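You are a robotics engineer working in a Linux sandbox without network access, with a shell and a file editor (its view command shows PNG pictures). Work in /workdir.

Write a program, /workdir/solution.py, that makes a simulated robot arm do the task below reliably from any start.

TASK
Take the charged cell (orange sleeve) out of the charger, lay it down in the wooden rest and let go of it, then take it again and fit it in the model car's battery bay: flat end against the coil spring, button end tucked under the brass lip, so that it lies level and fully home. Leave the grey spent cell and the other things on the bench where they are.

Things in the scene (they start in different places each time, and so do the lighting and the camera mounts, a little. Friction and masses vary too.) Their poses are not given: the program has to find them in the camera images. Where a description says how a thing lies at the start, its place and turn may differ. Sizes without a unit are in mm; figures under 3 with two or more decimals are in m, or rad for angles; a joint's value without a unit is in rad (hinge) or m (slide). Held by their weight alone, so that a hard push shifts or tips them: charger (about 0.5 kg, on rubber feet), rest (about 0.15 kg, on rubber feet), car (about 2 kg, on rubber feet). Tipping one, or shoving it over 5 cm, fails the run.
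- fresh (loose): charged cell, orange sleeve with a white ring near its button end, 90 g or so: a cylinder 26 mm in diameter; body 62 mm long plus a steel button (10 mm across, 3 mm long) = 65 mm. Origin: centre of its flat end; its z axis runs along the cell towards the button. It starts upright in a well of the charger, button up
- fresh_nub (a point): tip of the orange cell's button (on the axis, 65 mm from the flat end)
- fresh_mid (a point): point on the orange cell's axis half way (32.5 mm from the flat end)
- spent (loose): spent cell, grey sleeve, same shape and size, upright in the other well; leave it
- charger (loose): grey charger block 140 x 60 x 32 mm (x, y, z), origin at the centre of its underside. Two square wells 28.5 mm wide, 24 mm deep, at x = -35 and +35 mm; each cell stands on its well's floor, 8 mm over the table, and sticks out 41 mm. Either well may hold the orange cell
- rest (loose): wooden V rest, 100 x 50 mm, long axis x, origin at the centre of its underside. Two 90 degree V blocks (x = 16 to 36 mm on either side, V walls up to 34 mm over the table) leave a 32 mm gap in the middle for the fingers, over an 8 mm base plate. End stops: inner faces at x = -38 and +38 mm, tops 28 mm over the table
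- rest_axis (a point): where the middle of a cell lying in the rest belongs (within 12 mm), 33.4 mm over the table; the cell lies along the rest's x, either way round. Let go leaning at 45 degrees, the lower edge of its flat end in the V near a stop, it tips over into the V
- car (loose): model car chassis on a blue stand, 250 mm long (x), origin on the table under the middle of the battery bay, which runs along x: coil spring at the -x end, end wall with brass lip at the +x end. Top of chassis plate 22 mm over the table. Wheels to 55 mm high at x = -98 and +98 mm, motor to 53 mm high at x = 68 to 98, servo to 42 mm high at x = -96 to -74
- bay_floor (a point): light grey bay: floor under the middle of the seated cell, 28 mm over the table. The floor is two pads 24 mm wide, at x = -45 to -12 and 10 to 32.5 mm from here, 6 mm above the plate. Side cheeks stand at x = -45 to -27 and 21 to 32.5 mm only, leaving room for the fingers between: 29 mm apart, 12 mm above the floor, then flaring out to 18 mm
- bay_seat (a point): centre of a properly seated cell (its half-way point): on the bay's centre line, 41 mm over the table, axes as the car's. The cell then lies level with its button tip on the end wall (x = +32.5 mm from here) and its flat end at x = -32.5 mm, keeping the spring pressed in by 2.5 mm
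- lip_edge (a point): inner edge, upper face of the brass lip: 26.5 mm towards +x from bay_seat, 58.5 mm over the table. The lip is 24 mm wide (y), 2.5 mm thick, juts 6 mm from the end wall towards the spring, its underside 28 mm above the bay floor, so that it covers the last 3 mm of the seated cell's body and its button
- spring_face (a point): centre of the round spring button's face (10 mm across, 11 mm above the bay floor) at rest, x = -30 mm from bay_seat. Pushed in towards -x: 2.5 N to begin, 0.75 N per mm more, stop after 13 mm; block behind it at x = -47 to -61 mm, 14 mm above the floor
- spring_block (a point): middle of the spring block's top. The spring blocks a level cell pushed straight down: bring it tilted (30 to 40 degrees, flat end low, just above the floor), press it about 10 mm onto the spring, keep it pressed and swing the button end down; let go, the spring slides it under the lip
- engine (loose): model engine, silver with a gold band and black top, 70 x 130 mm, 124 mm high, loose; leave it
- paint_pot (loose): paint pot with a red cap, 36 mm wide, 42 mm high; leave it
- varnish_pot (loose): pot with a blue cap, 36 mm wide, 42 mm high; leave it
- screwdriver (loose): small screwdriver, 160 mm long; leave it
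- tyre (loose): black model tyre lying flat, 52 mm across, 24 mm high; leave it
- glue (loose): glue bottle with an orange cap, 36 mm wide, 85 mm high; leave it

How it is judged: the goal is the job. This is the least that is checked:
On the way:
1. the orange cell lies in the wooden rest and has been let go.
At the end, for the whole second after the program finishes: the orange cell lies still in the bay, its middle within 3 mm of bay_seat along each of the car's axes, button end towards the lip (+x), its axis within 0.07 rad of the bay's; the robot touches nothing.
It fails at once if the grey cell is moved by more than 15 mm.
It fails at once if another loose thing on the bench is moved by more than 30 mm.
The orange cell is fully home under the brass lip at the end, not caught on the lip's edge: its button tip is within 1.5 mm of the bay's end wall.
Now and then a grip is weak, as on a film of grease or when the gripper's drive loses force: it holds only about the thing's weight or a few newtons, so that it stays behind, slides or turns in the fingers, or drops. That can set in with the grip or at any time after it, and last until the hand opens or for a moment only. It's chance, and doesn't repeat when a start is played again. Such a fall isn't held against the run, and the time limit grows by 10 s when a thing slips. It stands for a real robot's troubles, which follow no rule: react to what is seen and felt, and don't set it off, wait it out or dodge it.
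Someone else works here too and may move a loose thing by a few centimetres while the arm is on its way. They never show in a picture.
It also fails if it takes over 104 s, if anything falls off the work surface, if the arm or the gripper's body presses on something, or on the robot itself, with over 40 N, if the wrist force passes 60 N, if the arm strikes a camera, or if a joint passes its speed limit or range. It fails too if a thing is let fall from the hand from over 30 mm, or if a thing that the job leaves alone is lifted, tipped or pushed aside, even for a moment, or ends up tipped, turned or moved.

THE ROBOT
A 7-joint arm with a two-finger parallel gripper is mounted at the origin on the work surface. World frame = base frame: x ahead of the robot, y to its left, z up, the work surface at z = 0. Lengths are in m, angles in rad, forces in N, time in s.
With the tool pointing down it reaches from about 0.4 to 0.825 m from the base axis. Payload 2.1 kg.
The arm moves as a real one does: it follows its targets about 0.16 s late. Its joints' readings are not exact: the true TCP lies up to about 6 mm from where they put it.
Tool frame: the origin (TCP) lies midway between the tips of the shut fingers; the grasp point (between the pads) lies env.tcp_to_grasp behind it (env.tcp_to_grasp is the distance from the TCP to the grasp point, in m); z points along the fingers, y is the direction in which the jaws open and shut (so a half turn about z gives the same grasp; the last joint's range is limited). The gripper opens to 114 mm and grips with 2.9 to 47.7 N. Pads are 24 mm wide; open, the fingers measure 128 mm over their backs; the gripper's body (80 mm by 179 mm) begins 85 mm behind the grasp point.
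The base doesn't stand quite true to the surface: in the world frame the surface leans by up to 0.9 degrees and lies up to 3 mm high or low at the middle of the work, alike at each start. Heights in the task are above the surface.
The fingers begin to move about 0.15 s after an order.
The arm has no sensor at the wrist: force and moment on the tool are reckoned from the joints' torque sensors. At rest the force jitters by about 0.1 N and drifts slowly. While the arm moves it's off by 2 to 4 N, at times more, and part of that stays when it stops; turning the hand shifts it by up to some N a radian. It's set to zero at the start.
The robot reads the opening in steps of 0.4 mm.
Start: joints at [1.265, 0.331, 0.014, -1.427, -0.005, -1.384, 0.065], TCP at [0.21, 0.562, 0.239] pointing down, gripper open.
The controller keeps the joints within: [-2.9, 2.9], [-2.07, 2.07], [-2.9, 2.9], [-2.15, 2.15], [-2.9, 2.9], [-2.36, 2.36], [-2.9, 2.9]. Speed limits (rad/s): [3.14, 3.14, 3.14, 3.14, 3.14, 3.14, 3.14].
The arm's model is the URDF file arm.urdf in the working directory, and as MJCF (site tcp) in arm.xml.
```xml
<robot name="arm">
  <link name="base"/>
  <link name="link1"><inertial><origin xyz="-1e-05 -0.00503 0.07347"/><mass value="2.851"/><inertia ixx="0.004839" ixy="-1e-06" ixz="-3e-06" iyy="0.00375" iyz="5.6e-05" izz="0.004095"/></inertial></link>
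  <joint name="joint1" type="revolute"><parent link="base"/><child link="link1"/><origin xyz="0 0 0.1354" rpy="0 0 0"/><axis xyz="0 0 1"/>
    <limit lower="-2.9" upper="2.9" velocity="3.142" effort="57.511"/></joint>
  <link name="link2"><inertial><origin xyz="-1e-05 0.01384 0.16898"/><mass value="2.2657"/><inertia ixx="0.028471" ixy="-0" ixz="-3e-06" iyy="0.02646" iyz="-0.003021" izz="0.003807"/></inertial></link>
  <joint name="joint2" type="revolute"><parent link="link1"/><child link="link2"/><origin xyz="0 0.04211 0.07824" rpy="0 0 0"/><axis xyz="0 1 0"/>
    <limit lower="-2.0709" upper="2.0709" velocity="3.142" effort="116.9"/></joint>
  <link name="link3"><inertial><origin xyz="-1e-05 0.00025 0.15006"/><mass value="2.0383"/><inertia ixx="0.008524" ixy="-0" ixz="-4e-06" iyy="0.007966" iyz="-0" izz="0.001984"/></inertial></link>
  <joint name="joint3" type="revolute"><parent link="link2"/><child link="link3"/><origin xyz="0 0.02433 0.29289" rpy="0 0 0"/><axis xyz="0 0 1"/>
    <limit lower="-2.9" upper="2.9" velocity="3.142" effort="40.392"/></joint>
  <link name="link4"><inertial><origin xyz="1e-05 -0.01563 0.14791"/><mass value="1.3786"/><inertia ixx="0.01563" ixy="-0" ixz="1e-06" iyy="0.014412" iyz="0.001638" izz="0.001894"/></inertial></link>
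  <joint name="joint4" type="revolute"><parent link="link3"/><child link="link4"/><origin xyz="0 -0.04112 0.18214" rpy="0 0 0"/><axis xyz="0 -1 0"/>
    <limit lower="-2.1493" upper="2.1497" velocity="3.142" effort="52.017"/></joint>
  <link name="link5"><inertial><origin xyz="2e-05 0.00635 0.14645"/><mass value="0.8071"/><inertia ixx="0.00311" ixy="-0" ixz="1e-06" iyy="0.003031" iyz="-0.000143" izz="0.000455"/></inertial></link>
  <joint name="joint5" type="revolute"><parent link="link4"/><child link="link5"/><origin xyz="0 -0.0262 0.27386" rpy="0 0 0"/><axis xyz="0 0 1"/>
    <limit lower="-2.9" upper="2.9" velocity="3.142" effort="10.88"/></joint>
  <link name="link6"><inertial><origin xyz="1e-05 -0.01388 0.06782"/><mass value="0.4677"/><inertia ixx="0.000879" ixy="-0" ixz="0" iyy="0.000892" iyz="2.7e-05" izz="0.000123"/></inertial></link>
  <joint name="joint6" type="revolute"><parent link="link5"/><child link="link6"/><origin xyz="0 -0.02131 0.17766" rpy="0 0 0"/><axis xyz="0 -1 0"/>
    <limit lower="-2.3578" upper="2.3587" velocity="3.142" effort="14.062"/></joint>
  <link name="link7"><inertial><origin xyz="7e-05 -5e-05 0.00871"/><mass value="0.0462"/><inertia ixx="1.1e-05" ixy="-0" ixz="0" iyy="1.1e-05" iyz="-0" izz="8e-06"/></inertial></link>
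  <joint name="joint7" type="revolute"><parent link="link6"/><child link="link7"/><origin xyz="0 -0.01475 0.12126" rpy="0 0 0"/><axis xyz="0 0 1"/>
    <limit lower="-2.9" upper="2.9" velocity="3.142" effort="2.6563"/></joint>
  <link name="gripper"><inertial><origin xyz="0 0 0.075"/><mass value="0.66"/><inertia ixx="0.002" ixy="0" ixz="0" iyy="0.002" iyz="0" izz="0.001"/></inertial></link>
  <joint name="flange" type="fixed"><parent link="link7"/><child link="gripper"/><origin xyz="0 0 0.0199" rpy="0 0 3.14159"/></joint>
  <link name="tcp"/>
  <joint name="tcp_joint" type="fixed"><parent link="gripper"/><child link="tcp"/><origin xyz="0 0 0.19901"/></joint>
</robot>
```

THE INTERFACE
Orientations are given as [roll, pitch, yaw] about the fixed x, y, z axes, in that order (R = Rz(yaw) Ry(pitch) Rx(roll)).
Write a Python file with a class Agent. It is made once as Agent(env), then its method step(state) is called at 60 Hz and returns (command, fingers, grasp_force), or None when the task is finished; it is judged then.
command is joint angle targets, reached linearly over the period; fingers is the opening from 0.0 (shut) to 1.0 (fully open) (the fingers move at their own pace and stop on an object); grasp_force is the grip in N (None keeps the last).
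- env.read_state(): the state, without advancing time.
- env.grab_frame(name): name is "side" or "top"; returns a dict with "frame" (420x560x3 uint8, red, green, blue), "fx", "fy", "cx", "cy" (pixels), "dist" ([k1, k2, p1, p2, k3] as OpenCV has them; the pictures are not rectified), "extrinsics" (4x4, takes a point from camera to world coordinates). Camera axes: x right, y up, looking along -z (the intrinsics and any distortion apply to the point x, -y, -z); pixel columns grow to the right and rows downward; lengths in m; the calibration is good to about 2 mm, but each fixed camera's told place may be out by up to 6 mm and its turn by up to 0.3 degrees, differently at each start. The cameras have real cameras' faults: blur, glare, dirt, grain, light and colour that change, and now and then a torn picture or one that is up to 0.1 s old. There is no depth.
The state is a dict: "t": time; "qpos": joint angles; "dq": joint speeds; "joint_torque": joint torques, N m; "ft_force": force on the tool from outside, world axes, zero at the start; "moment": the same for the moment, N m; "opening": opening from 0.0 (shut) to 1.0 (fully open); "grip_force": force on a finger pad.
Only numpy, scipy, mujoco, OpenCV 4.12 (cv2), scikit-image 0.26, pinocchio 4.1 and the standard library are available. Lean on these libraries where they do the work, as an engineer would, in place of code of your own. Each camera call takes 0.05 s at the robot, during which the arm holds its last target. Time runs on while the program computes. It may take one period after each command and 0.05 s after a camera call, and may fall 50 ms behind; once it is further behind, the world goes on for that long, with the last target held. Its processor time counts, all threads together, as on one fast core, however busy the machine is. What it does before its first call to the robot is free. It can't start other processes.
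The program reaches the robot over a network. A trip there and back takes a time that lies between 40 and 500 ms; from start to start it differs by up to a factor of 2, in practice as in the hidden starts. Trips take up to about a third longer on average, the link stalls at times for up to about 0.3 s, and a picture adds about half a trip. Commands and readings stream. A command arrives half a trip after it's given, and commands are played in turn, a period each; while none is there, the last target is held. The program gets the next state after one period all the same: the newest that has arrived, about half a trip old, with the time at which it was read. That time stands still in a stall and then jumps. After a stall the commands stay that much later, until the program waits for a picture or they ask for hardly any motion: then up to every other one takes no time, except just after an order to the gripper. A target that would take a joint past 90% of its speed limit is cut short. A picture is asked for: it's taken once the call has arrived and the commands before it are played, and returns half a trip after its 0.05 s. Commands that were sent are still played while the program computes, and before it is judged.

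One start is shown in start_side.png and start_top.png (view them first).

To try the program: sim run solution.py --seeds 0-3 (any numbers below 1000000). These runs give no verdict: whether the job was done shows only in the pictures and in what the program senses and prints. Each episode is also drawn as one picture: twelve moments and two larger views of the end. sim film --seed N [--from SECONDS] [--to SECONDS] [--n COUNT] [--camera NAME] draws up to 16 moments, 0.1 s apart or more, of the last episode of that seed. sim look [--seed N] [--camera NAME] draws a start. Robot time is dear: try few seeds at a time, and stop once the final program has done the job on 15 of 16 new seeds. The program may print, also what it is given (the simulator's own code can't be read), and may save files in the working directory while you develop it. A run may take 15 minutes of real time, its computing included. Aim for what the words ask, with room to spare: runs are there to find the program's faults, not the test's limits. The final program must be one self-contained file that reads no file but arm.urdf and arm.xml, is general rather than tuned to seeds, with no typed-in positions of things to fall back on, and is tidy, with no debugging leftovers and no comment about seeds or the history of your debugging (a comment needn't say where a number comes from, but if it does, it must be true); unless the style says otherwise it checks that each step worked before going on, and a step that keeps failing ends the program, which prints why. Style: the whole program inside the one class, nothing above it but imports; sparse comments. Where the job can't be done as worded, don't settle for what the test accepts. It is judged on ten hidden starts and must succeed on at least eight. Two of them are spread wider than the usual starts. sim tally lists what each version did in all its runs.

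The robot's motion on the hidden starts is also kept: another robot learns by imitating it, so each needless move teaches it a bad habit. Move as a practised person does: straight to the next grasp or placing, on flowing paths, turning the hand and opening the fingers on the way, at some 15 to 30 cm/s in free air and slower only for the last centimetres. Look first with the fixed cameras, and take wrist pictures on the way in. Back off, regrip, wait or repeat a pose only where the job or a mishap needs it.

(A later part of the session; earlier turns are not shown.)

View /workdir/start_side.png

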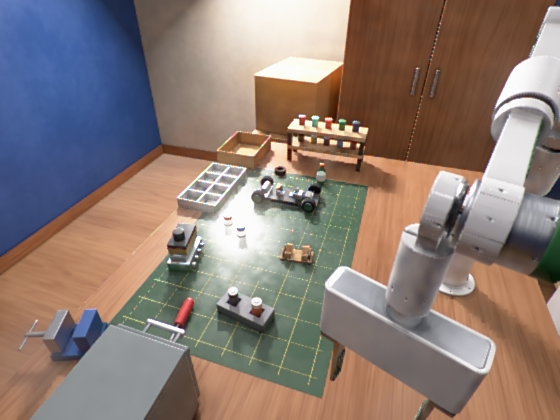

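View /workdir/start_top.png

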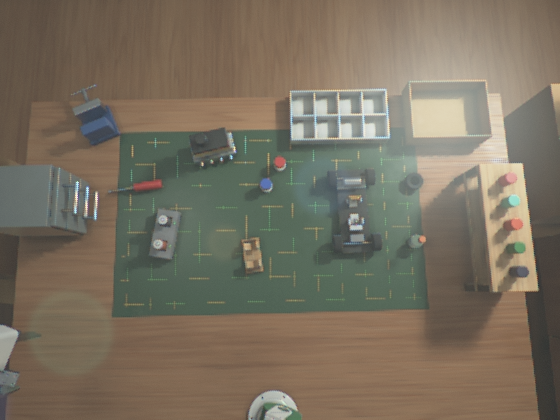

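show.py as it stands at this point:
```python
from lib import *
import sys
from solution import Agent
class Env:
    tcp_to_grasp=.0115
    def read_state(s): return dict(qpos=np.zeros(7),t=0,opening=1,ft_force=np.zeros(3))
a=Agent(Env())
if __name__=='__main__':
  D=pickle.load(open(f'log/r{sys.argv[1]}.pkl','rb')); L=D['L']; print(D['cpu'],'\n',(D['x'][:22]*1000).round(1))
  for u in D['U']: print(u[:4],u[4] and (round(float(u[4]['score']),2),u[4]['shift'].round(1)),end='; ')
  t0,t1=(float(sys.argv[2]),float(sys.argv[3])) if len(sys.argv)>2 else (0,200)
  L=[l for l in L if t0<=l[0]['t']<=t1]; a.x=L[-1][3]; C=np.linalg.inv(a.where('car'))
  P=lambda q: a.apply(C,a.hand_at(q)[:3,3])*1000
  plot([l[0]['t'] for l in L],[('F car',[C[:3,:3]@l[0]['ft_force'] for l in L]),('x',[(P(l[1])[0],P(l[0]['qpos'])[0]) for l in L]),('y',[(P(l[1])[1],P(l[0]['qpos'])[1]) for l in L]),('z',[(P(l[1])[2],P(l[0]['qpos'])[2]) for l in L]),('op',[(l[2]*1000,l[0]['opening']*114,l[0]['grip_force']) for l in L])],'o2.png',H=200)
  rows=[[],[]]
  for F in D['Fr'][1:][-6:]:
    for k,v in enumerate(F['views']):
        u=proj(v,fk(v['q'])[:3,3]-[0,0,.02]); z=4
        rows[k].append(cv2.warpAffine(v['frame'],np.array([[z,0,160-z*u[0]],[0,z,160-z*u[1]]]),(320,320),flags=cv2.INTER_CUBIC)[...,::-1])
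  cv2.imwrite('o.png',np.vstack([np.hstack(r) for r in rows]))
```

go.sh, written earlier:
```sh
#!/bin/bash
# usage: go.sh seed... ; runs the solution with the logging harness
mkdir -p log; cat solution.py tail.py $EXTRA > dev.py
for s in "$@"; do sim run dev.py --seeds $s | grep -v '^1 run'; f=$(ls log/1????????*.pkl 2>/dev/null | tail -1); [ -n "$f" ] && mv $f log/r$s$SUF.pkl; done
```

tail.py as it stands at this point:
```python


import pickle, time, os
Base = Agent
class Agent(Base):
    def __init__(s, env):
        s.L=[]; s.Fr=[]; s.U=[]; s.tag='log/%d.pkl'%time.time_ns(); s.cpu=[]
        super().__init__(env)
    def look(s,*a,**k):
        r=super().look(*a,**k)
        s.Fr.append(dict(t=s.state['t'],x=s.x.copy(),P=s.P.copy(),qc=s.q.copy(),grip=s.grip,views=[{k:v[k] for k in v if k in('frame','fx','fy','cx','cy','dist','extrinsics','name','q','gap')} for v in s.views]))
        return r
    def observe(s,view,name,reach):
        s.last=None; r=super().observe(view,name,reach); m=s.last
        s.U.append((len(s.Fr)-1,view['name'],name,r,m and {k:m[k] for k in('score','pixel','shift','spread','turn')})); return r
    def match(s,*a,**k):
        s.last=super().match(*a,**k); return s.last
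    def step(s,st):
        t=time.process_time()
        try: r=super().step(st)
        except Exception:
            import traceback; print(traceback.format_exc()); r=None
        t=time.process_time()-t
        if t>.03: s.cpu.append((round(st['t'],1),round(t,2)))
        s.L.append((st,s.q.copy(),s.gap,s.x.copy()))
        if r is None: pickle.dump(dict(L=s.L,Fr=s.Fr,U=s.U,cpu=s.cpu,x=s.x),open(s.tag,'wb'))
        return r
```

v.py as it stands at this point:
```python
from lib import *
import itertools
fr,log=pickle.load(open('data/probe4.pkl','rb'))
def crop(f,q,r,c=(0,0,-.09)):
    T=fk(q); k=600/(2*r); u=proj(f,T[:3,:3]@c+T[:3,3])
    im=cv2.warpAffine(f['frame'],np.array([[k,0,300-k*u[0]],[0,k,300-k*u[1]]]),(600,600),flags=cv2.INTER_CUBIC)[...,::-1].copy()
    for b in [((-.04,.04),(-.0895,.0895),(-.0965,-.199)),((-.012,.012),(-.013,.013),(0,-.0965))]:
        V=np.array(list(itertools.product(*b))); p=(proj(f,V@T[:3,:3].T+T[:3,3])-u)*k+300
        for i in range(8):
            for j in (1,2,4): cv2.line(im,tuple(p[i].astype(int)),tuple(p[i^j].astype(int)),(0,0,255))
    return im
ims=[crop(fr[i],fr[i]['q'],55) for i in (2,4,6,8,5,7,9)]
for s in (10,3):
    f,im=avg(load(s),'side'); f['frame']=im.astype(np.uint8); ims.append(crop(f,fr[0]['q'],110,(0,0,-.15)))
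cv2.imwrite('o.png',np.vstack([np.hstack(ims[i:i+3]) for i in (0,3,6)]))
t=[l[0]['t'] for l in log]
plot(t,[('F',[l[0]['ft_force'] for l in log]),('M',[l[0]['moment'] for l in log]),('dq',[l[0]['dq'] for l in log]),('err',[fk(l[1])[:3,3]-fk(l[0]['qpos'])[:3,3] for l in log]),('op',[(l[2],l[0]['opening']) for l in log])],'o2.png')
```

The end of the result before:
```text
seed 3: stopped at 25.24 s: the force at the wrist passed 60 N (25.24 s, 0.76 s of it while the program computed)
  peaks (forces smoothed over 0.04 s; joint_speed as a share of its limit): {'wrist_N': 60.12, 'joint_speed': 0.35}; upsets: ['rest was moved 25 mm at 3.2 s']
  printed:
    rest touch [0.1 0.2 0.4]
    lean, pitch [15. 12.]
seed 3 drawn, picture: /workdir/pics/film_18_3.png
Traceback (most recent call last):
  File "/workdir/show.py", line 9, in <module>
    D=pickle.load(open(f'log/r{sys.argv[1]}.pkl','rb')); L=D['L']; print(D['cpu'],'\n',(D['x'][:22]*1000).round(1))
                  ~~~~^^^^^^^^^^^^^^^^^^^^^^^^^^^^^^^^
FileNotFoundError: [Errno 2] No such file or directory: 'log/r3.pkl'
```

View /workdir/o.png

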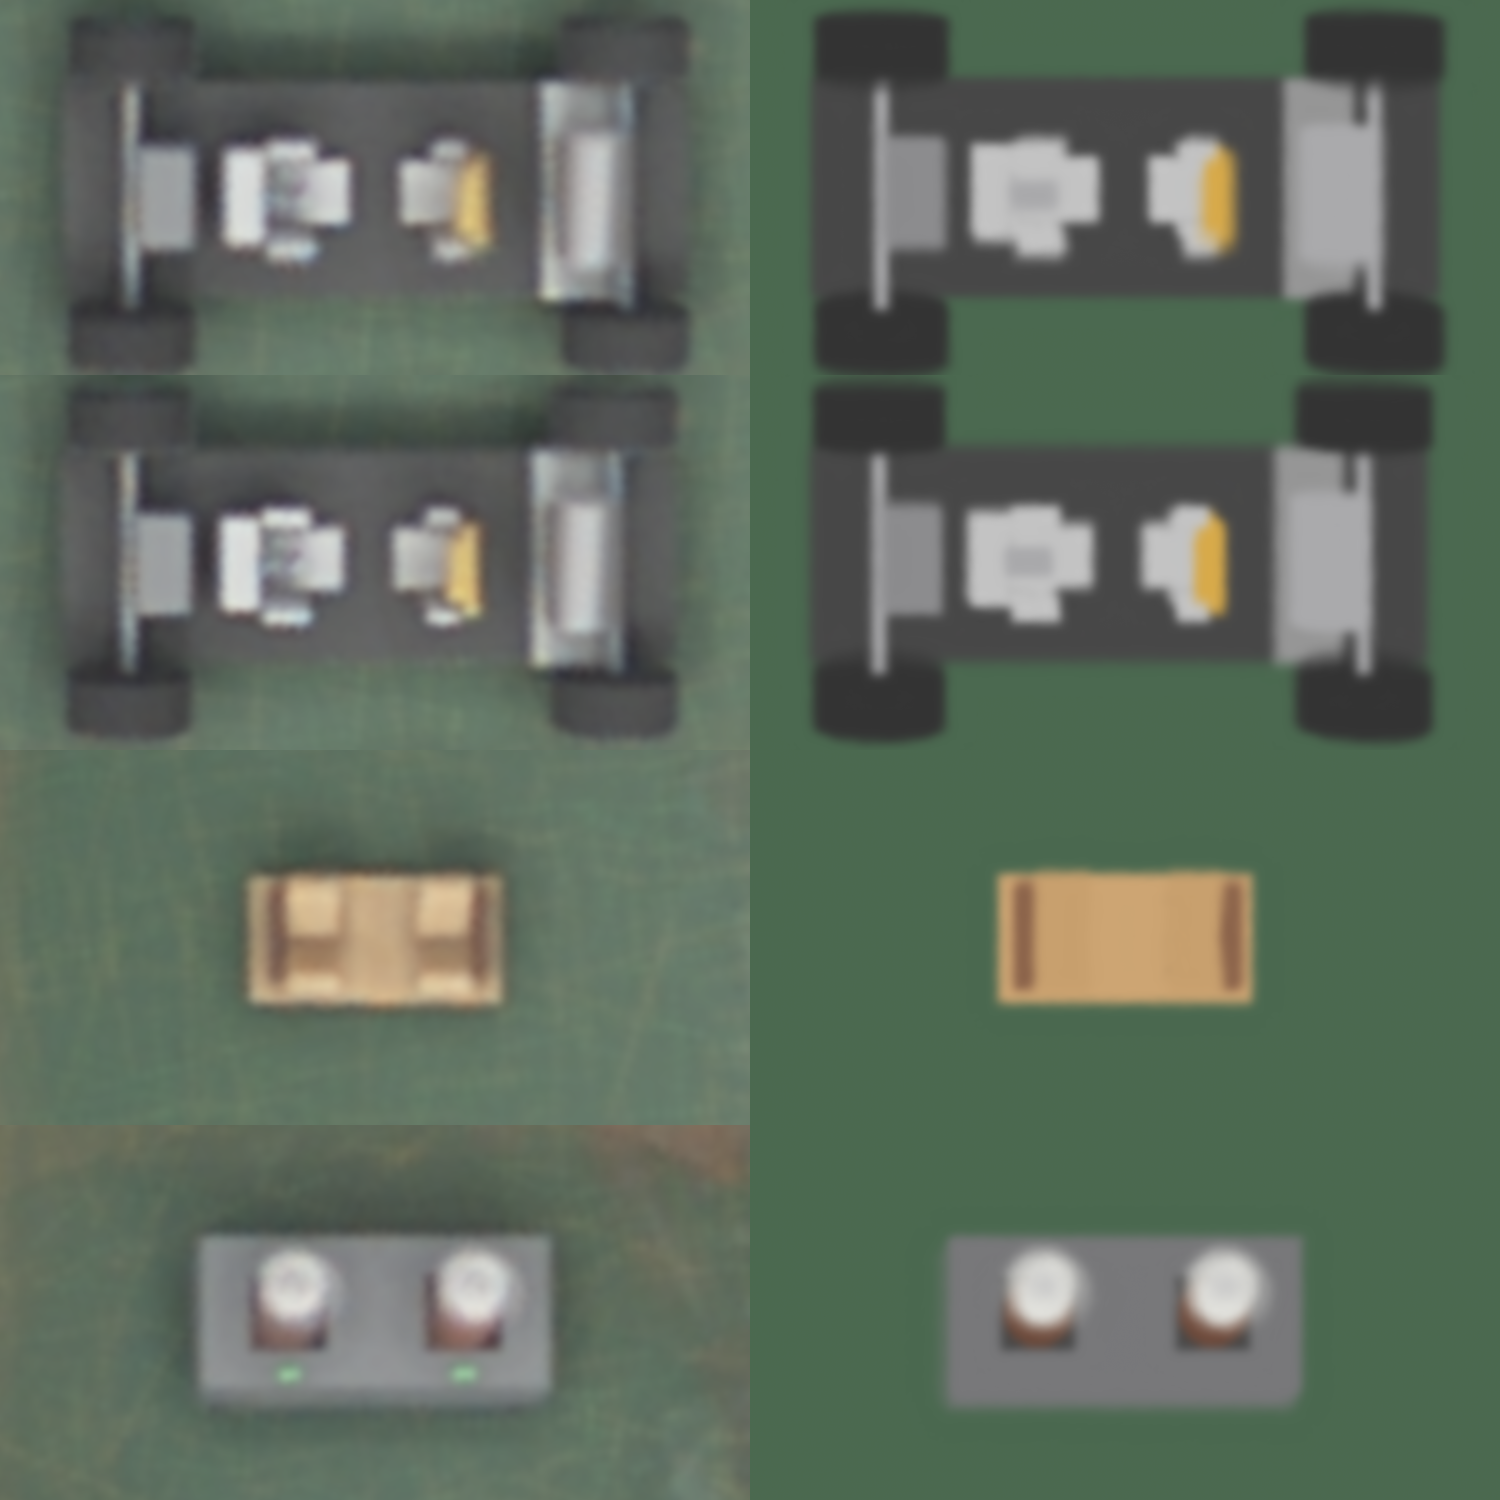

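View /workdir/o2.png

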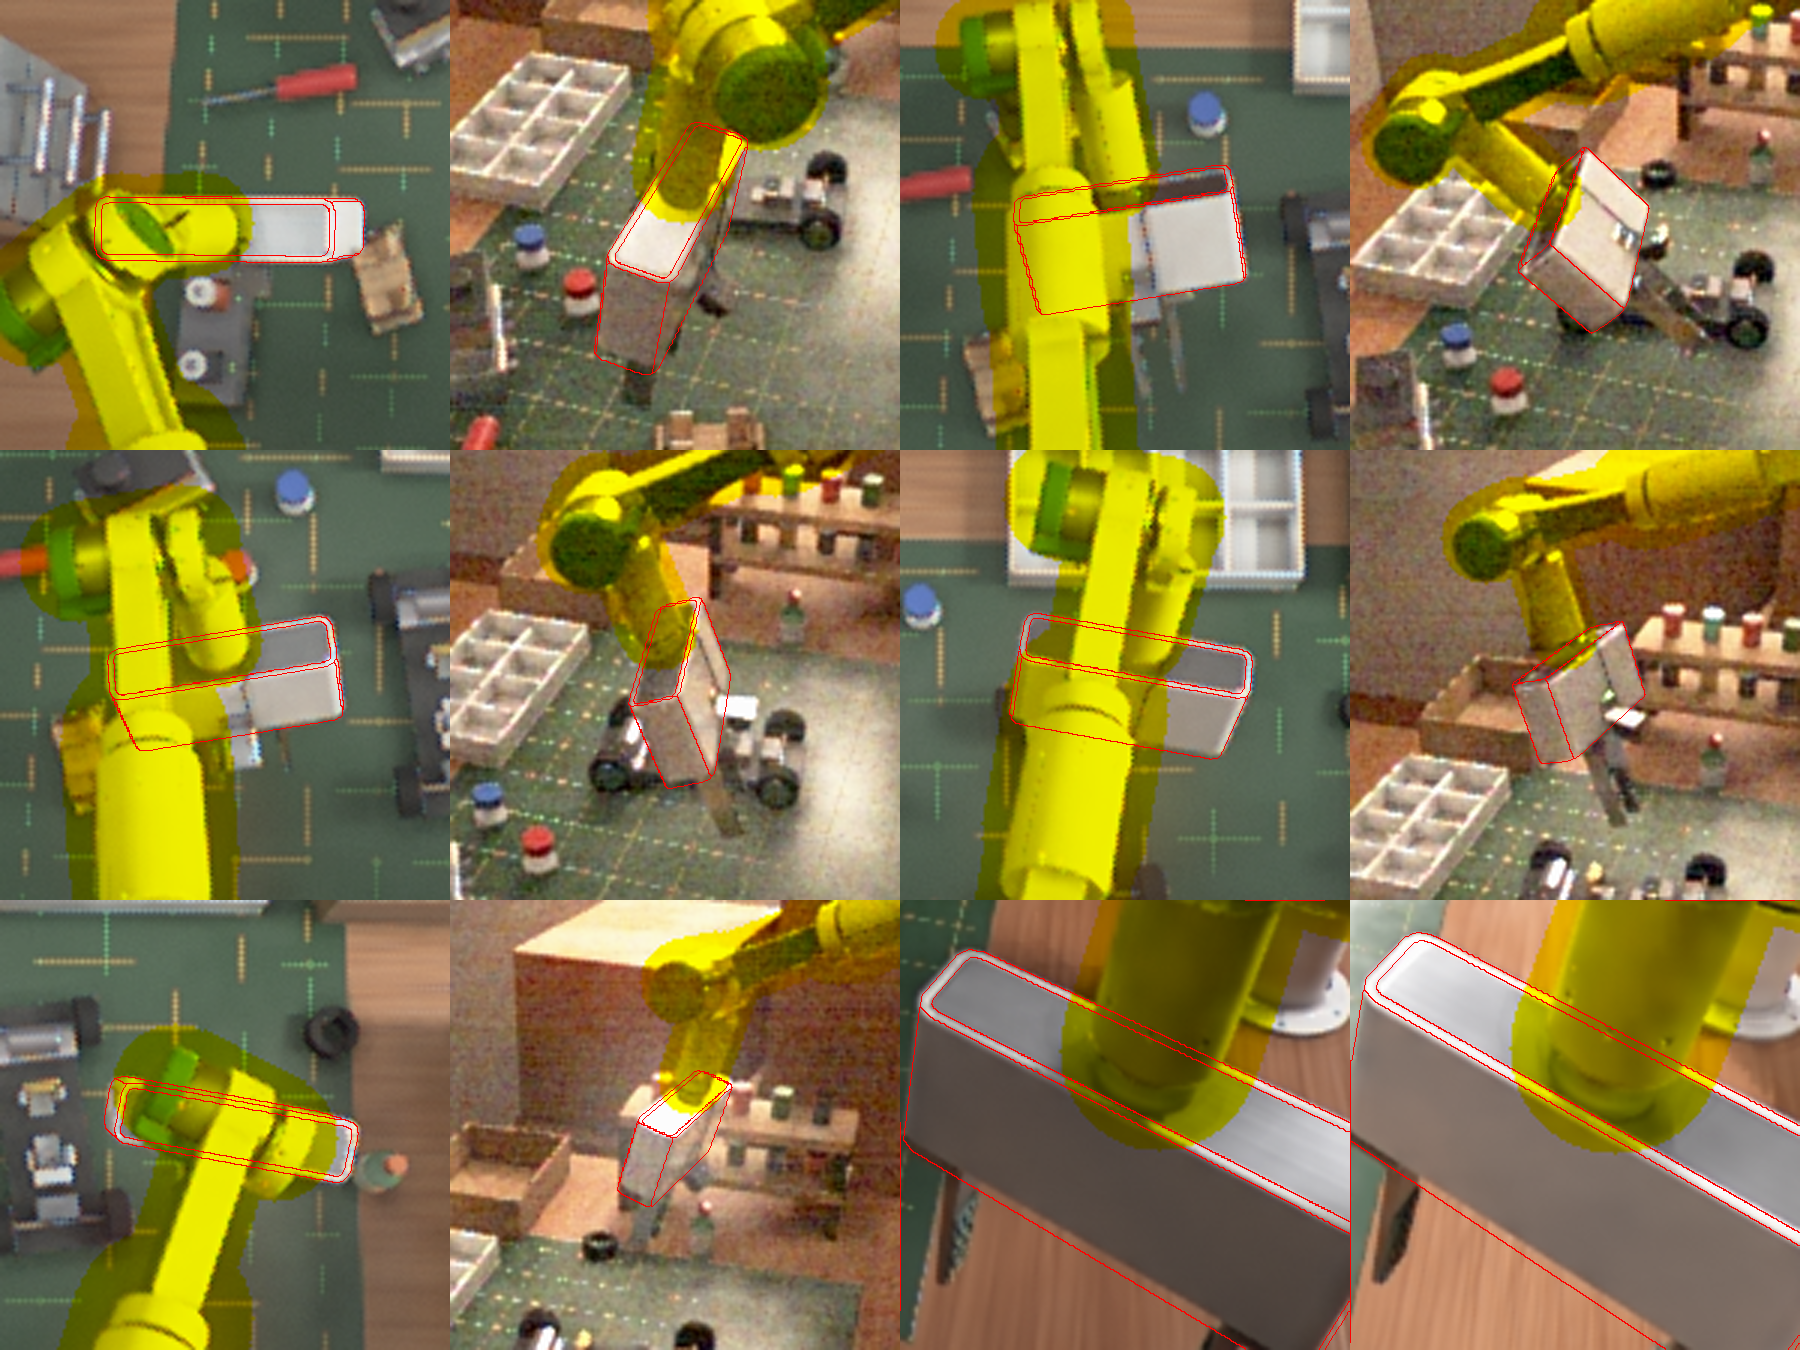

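```bash
cd /workdir; python - <<'E'
s=open('tail.py').read()
s=s.replace("        if r is None: pickle","        if np.linalg.norm(st['ft_force'])>30 and not hasattr(s,'hi'): s.hi=1; pickle.dump(dict(L=s.L,Fr=s.Fr,U=s.U,cpu=s.cpu,x=s.x),open(s.tag,'wb'))\n        if r is None: pickle")
open('tail.py','w').write(s)
E
./go.sh 1; python show.py 1
```

View /workdir/pics/film_18_3.png

```text
seed 1: ran (35.94 s, 0.77 s of it while the program computed)
  peaks (forces smoothed over 0.04 s; joint_speed as a share of its limit): {'wrist_N': 16.65, 'joint_speed': 0.42}
  printed:
    rest touch [ 0.1 -1.1 -1. ]
    lean, pitch [20.  8.]
seed 1 drawn, picture: /workdir/pics/film_19_1.png
[(0.0, 1.24), (4.1, 0.07), (10.1, 0.06), (16.1, 0.05), (21.4, 0.05)] 
 [ 6.8 -2.7 -6.4 -0.2  0.1 -1.6  3.  -6.3 -2.6  3.5 -1.7  0.6  3.9 -2.8
  3.2 -1.1 -0.4 -4.3 -0.  -0.4 -7.5 -0. ]
(0, 'top', 'charger', True) (0.76, array([0., 0.])); (0, 'side', 'charger', True) (0.64, array([-0.1, -1.1])); (0, 'top', 'rest', True) (0.66, array([0., 0.])); (0, 'side', 'rest', True) (0.51, array([-0.4, -1. ])); (0, 'top', 'car', True) (0.62, array([-0., -0.])); (0, 'side', 'car', True) (0.42, array([0.1, 0.7])); (1, 'top', 'hand', True) (0.51, array([-2.9,  3.8])); (1, 'side', 'hand', True) (0.55, array([-0.9, -0.7])); (2, 'top', 'hand', True) (0.79, array([ 1. , -1.6])); (2, 'side', 'hand', True) (0.52, array([ 0.1, -0.8])); (3, 'top', 'hand', True) (0.75, array([-0.4,  1. ])); (3, 'side', 'hand', True) (0.5, array([ 0.6, -1.1])); (4, 'top', 'hand', False) (0.3, array([-2.9,  1.9])); (4, 'side', 'hand', True) (0.38, array([1.1, 1. ]));
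```

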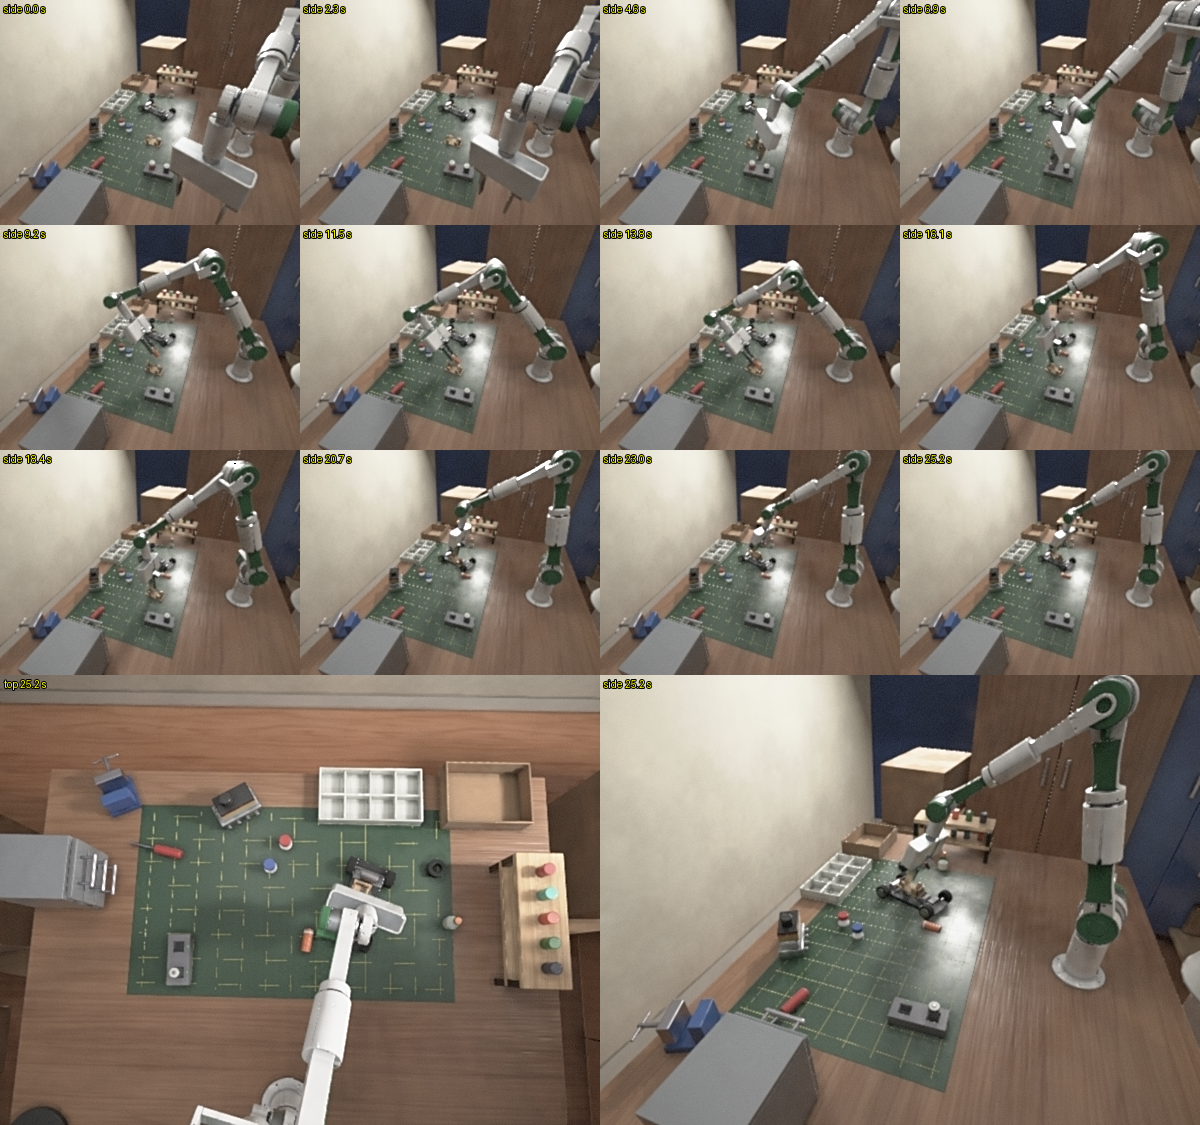

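```bash
cd /workdir; python show.py 1 21 36 >/dev/null; cp o2.png o3.png; python show.py 1 4 21 >/dev/null
```

View /workdir/o.png

View /workdir/o3.png

View /workdir/o2.png

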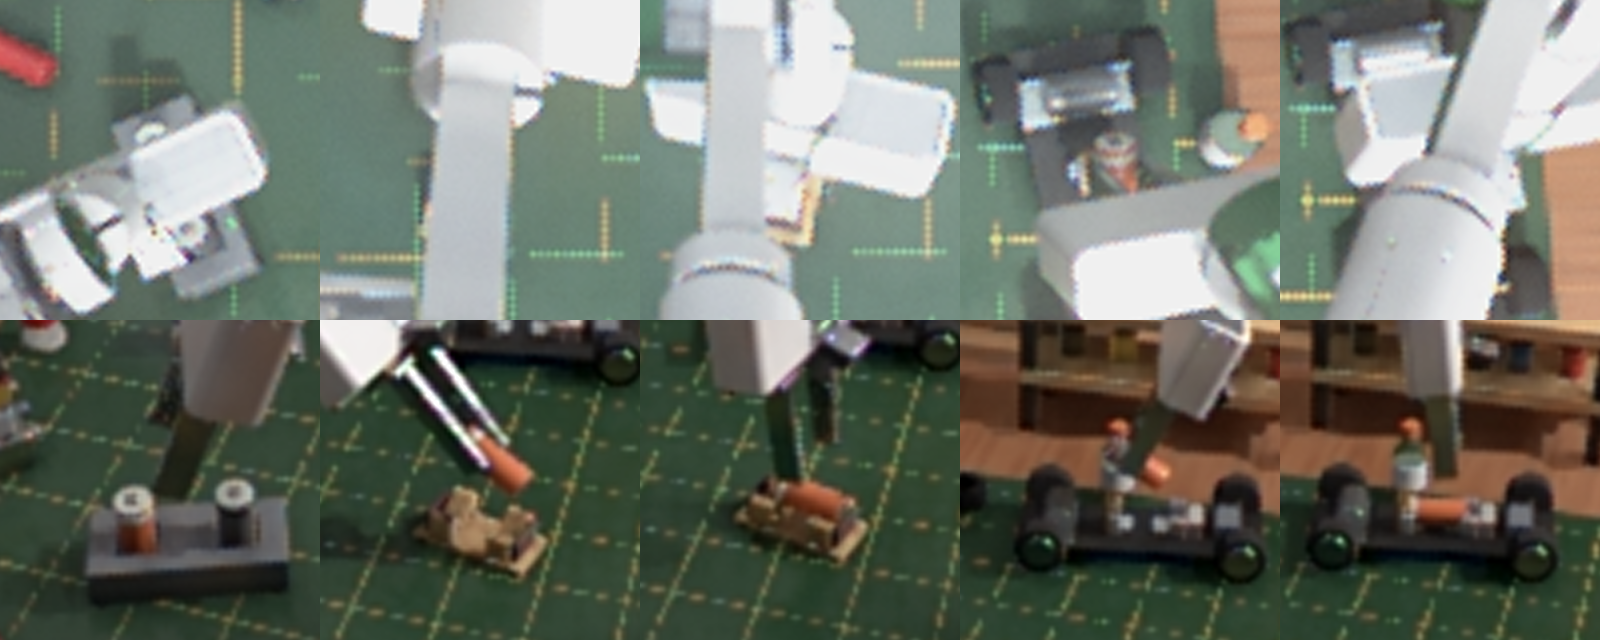

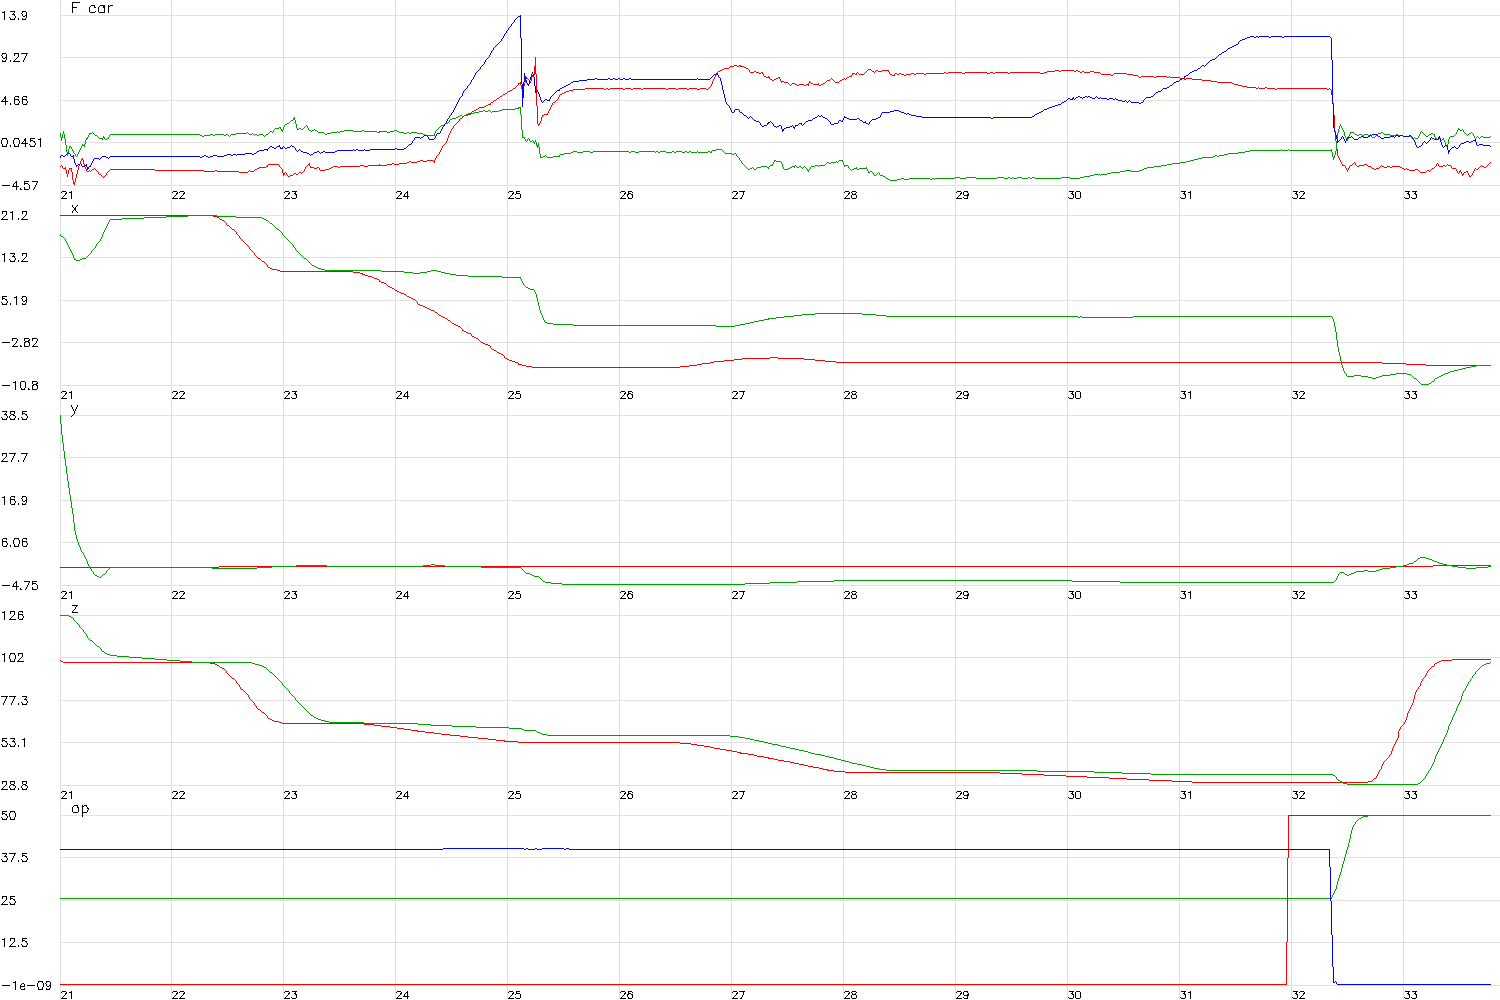

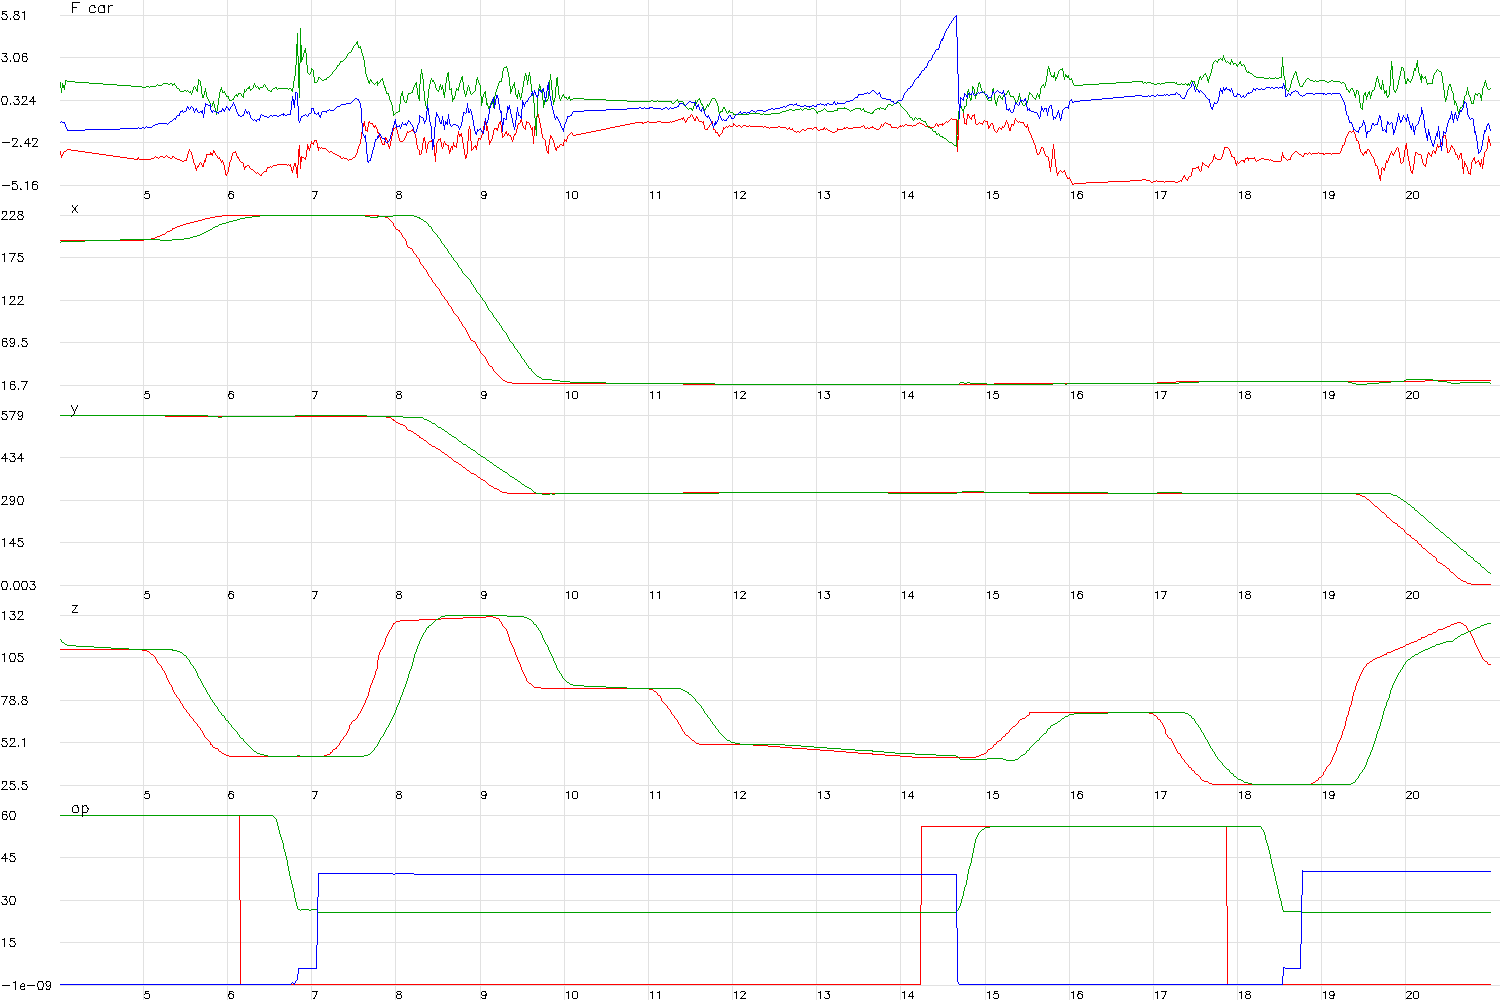

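```bash
cd /workdir; export OMP_NUM_THREADS=1 OPENBLAS_NUM_THREADS=1; cat > ba.py <<'E'
from show import *
from scipy.optimize import least_squares
import sys
runs=[]; ims=[]
for name in sys.argv[1:]:
    if name=='p':
        fr,log=pickle.load(open('data/probe4.pkl','rb'))
        for f in fr: f['q']=f['st']['qpos']
        V=[fr[i:i+2] for i in range(0,len(fr),2)]
    else: V=[F['views'] for F in pickle.load(open(f'log/r{name}.pkl','rb'))['Fr']]
    a=Agent(Env()); a.views=[a.prepare(v) for v in V[0]]; M=[]
    for n in a.THING: a.find(n)
    for n in a.THING:
        for v in a.views:
            m=a.match(v,n,a.where(n),3,v['arm'],v['name']=='top')
            if m['score']>.25: M.append((v,n,m))
    for vs in V[1:]:
        for v in vs:
            a.prepare(v); T=a.hand_at(v['q']); m=a.match(v,'hand',T,7,v['arm'])
            if m and m['score']>.25: M.append((v,'hand',m))
            if m and name==sys.argv[-1]:
                c=m['pixel'].astype(int)-55
                cov,_=a.render(v,[('hand',T)],c-m['shift'],np.array([110,110])); im=a.cut(v['frame'],c,(110,110)).copy(); im[a.cut(v['arm'],c,(110,110))>0,2]=0
                im=cv2.resize(im,None,fx=3,fy=3,interpolation=cv2.INTER_CUBIC); L=cv2.resize(cov,None,fx=3,fy=3).argmax(2)
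                im[(L!=np.roll(L,1,0))|(L!=np.roll(L,1,1))]=(255,0,0); ims.append(im[...,::-1])
    runs.append((a.x.copy(),M))
cv2.imwrite('o.png',np.vstack([np.hstack(ims[k:10:2]) for k in (0,1)]))
pickle.dump([(x,[({k:v[k] for k in v if k not in('frame','colour','edges','arm')},n,m) for v,n,m in M]) for x,M in runs],open('data/ba.pkl','wb'))
E
cat > ba2.py <<'E'
from show import *
from scipy.optimize import least_squares
runs=pickle.load(open('data/ba.pkl','rb')); sd=np.sqrt(np.diag(a.P)); N=len(sd)
def solve(gs,shareJ,pr=True):
    def res(p,pr=False):
        g=p[:15]; r=[g/np.r_[gs,np.full(7,.005 if shareJ else 1e-6),.003,.015,.015,.01,.01]]
        for i,(x0,M) in enumerate(runs):
            d=p[15+N*i:15+N*i+N]; x=d.copy(); x[22:31]+=x0[22:31]; x[12:22]+=g[3:13]; s=sd.copy(); s[19:22]=1e-5
            if shareJ: s[12:19]=1e-5
            r.append(d/s)
            if pr: print('run',i,(x[:22]*1000).round(1))
            for v,n,m in M:
                T=a.hand_at(v['q'],x)@a.pose(g[:3]) if n=='hand' else a.where(n,x)
                v=dict(v); k=1+g[13+(v['name']=='side')]; v['fx']*=k; v['fy']*=k
                e=m['pixel']-a.project(v,a.apply(T,a.MARK[n]),x); r.append(e/np.sqrt(.04+np.diag(m['spread'])))
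                if pr: print('   ',v['name'][0],n,'%.2f'%m['score'],e.round(1),end='')
            if pr: print()
        return np.concatenate(r)
    o=least_squares(res,np.zeros(15+N*len(runs)),x_scale=1e-3,max_nfev=8,loss='soft_l1',f_scale=2); print('cost',o.cost,(o.x[:15]*1000).round(1)); res(o.x,pr)
np.set_printoptions(linewidth=200,suppress=True)
solve([1e-6]*3,0,0); solve([.01]*3,0); solve([.01]*3,1,0)
E
python ba.py p 1; python ba2.py
```

View /workdir/o.png

```text
cost 74.63646624682546 [ -0.   -0.   -0.    0.   -0.    0.   -0.   -0.   -0.    0.   -2.6 -11.6   7.   -2.2  13. ]
cost 47.79098022144879 [ -1.2  -0.9  -3.3  -0.    0.    0.   -0.   -0.   -0.   -0.   -1.9 -10.2   6.4  -4.    7.6]
run 0 [  3.3  -0.4   5.3  -0.8  -0.7   4.3   0.4  -3.1  -0.3  -1.5  -1.1  -1.2  -1.6  -1.5  -2.   -1.6  -0.7  -2.4  -0.   -1.9 -10.2   6.4]
    t charger 0.75 [ 0. -0.]    s charger 0.61 [0. 0.]    t rest 0.74 [ 0.  -0.1]    s rest 0.45 [0. 0.]    t car 0.67 [ 0. -0.]    s car 0.44 [0.  0.1]    t hand 0.79 [-0.  -0.1]    t hand 0.58 [-0.2 -0.8]    s hand 0.41 [-0.1 -0.1]    t hand 0.62 [0.2 0.7]    s hand 0.26 [ 0.  -0.1]    t hand 0.71 [-0.   0.7]    t hand 0.75 [-0.  -0.3]
run 1 [  5.6  -1.9  -2.   -4.4   0.2   1.7   0.7  -1.5   0.2   2.3  -2.2  -1.3   0.6   2.8   2.7  -3.8  -4.3  -4.3   0.   -1.9 -10.2   6.4]
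    t charger 0.75 [-0.  -0.1]    s charger 0.66 [0.1 0. ]    t rest 0.66 [-0.1  0.2]    s rest 0.49 [-0.1 -0.3]    t car 0.62 [ 0. -0.]    s car 0.43 [0.  0.1]    t hand 0.51 [-1.2  0.4]    s hand 0.57 [-0.3  0.4]    t hand 0.78 [ 0.7 -0.5]    s hand 0.51 [ 0.2 -0.2]    t hand 0.77 [0.5 0. ]    s hand 0.50 [ 0.3 -0.8]    t hand 0.36 [-0.2 -0. ]    s hand 0.39 [-0.   0.4]    t hand 0.48 [-0.4  0.3]    s hand 0.49 [-0.2  1.7]
cost 43.673871621223604 [  0.7  -1.3  -3.5   0.4   2.7   1.7  -2.9 -10.6 -18.6  -0.   -1.9 -11.4   2.7   0.9   9. ]
```

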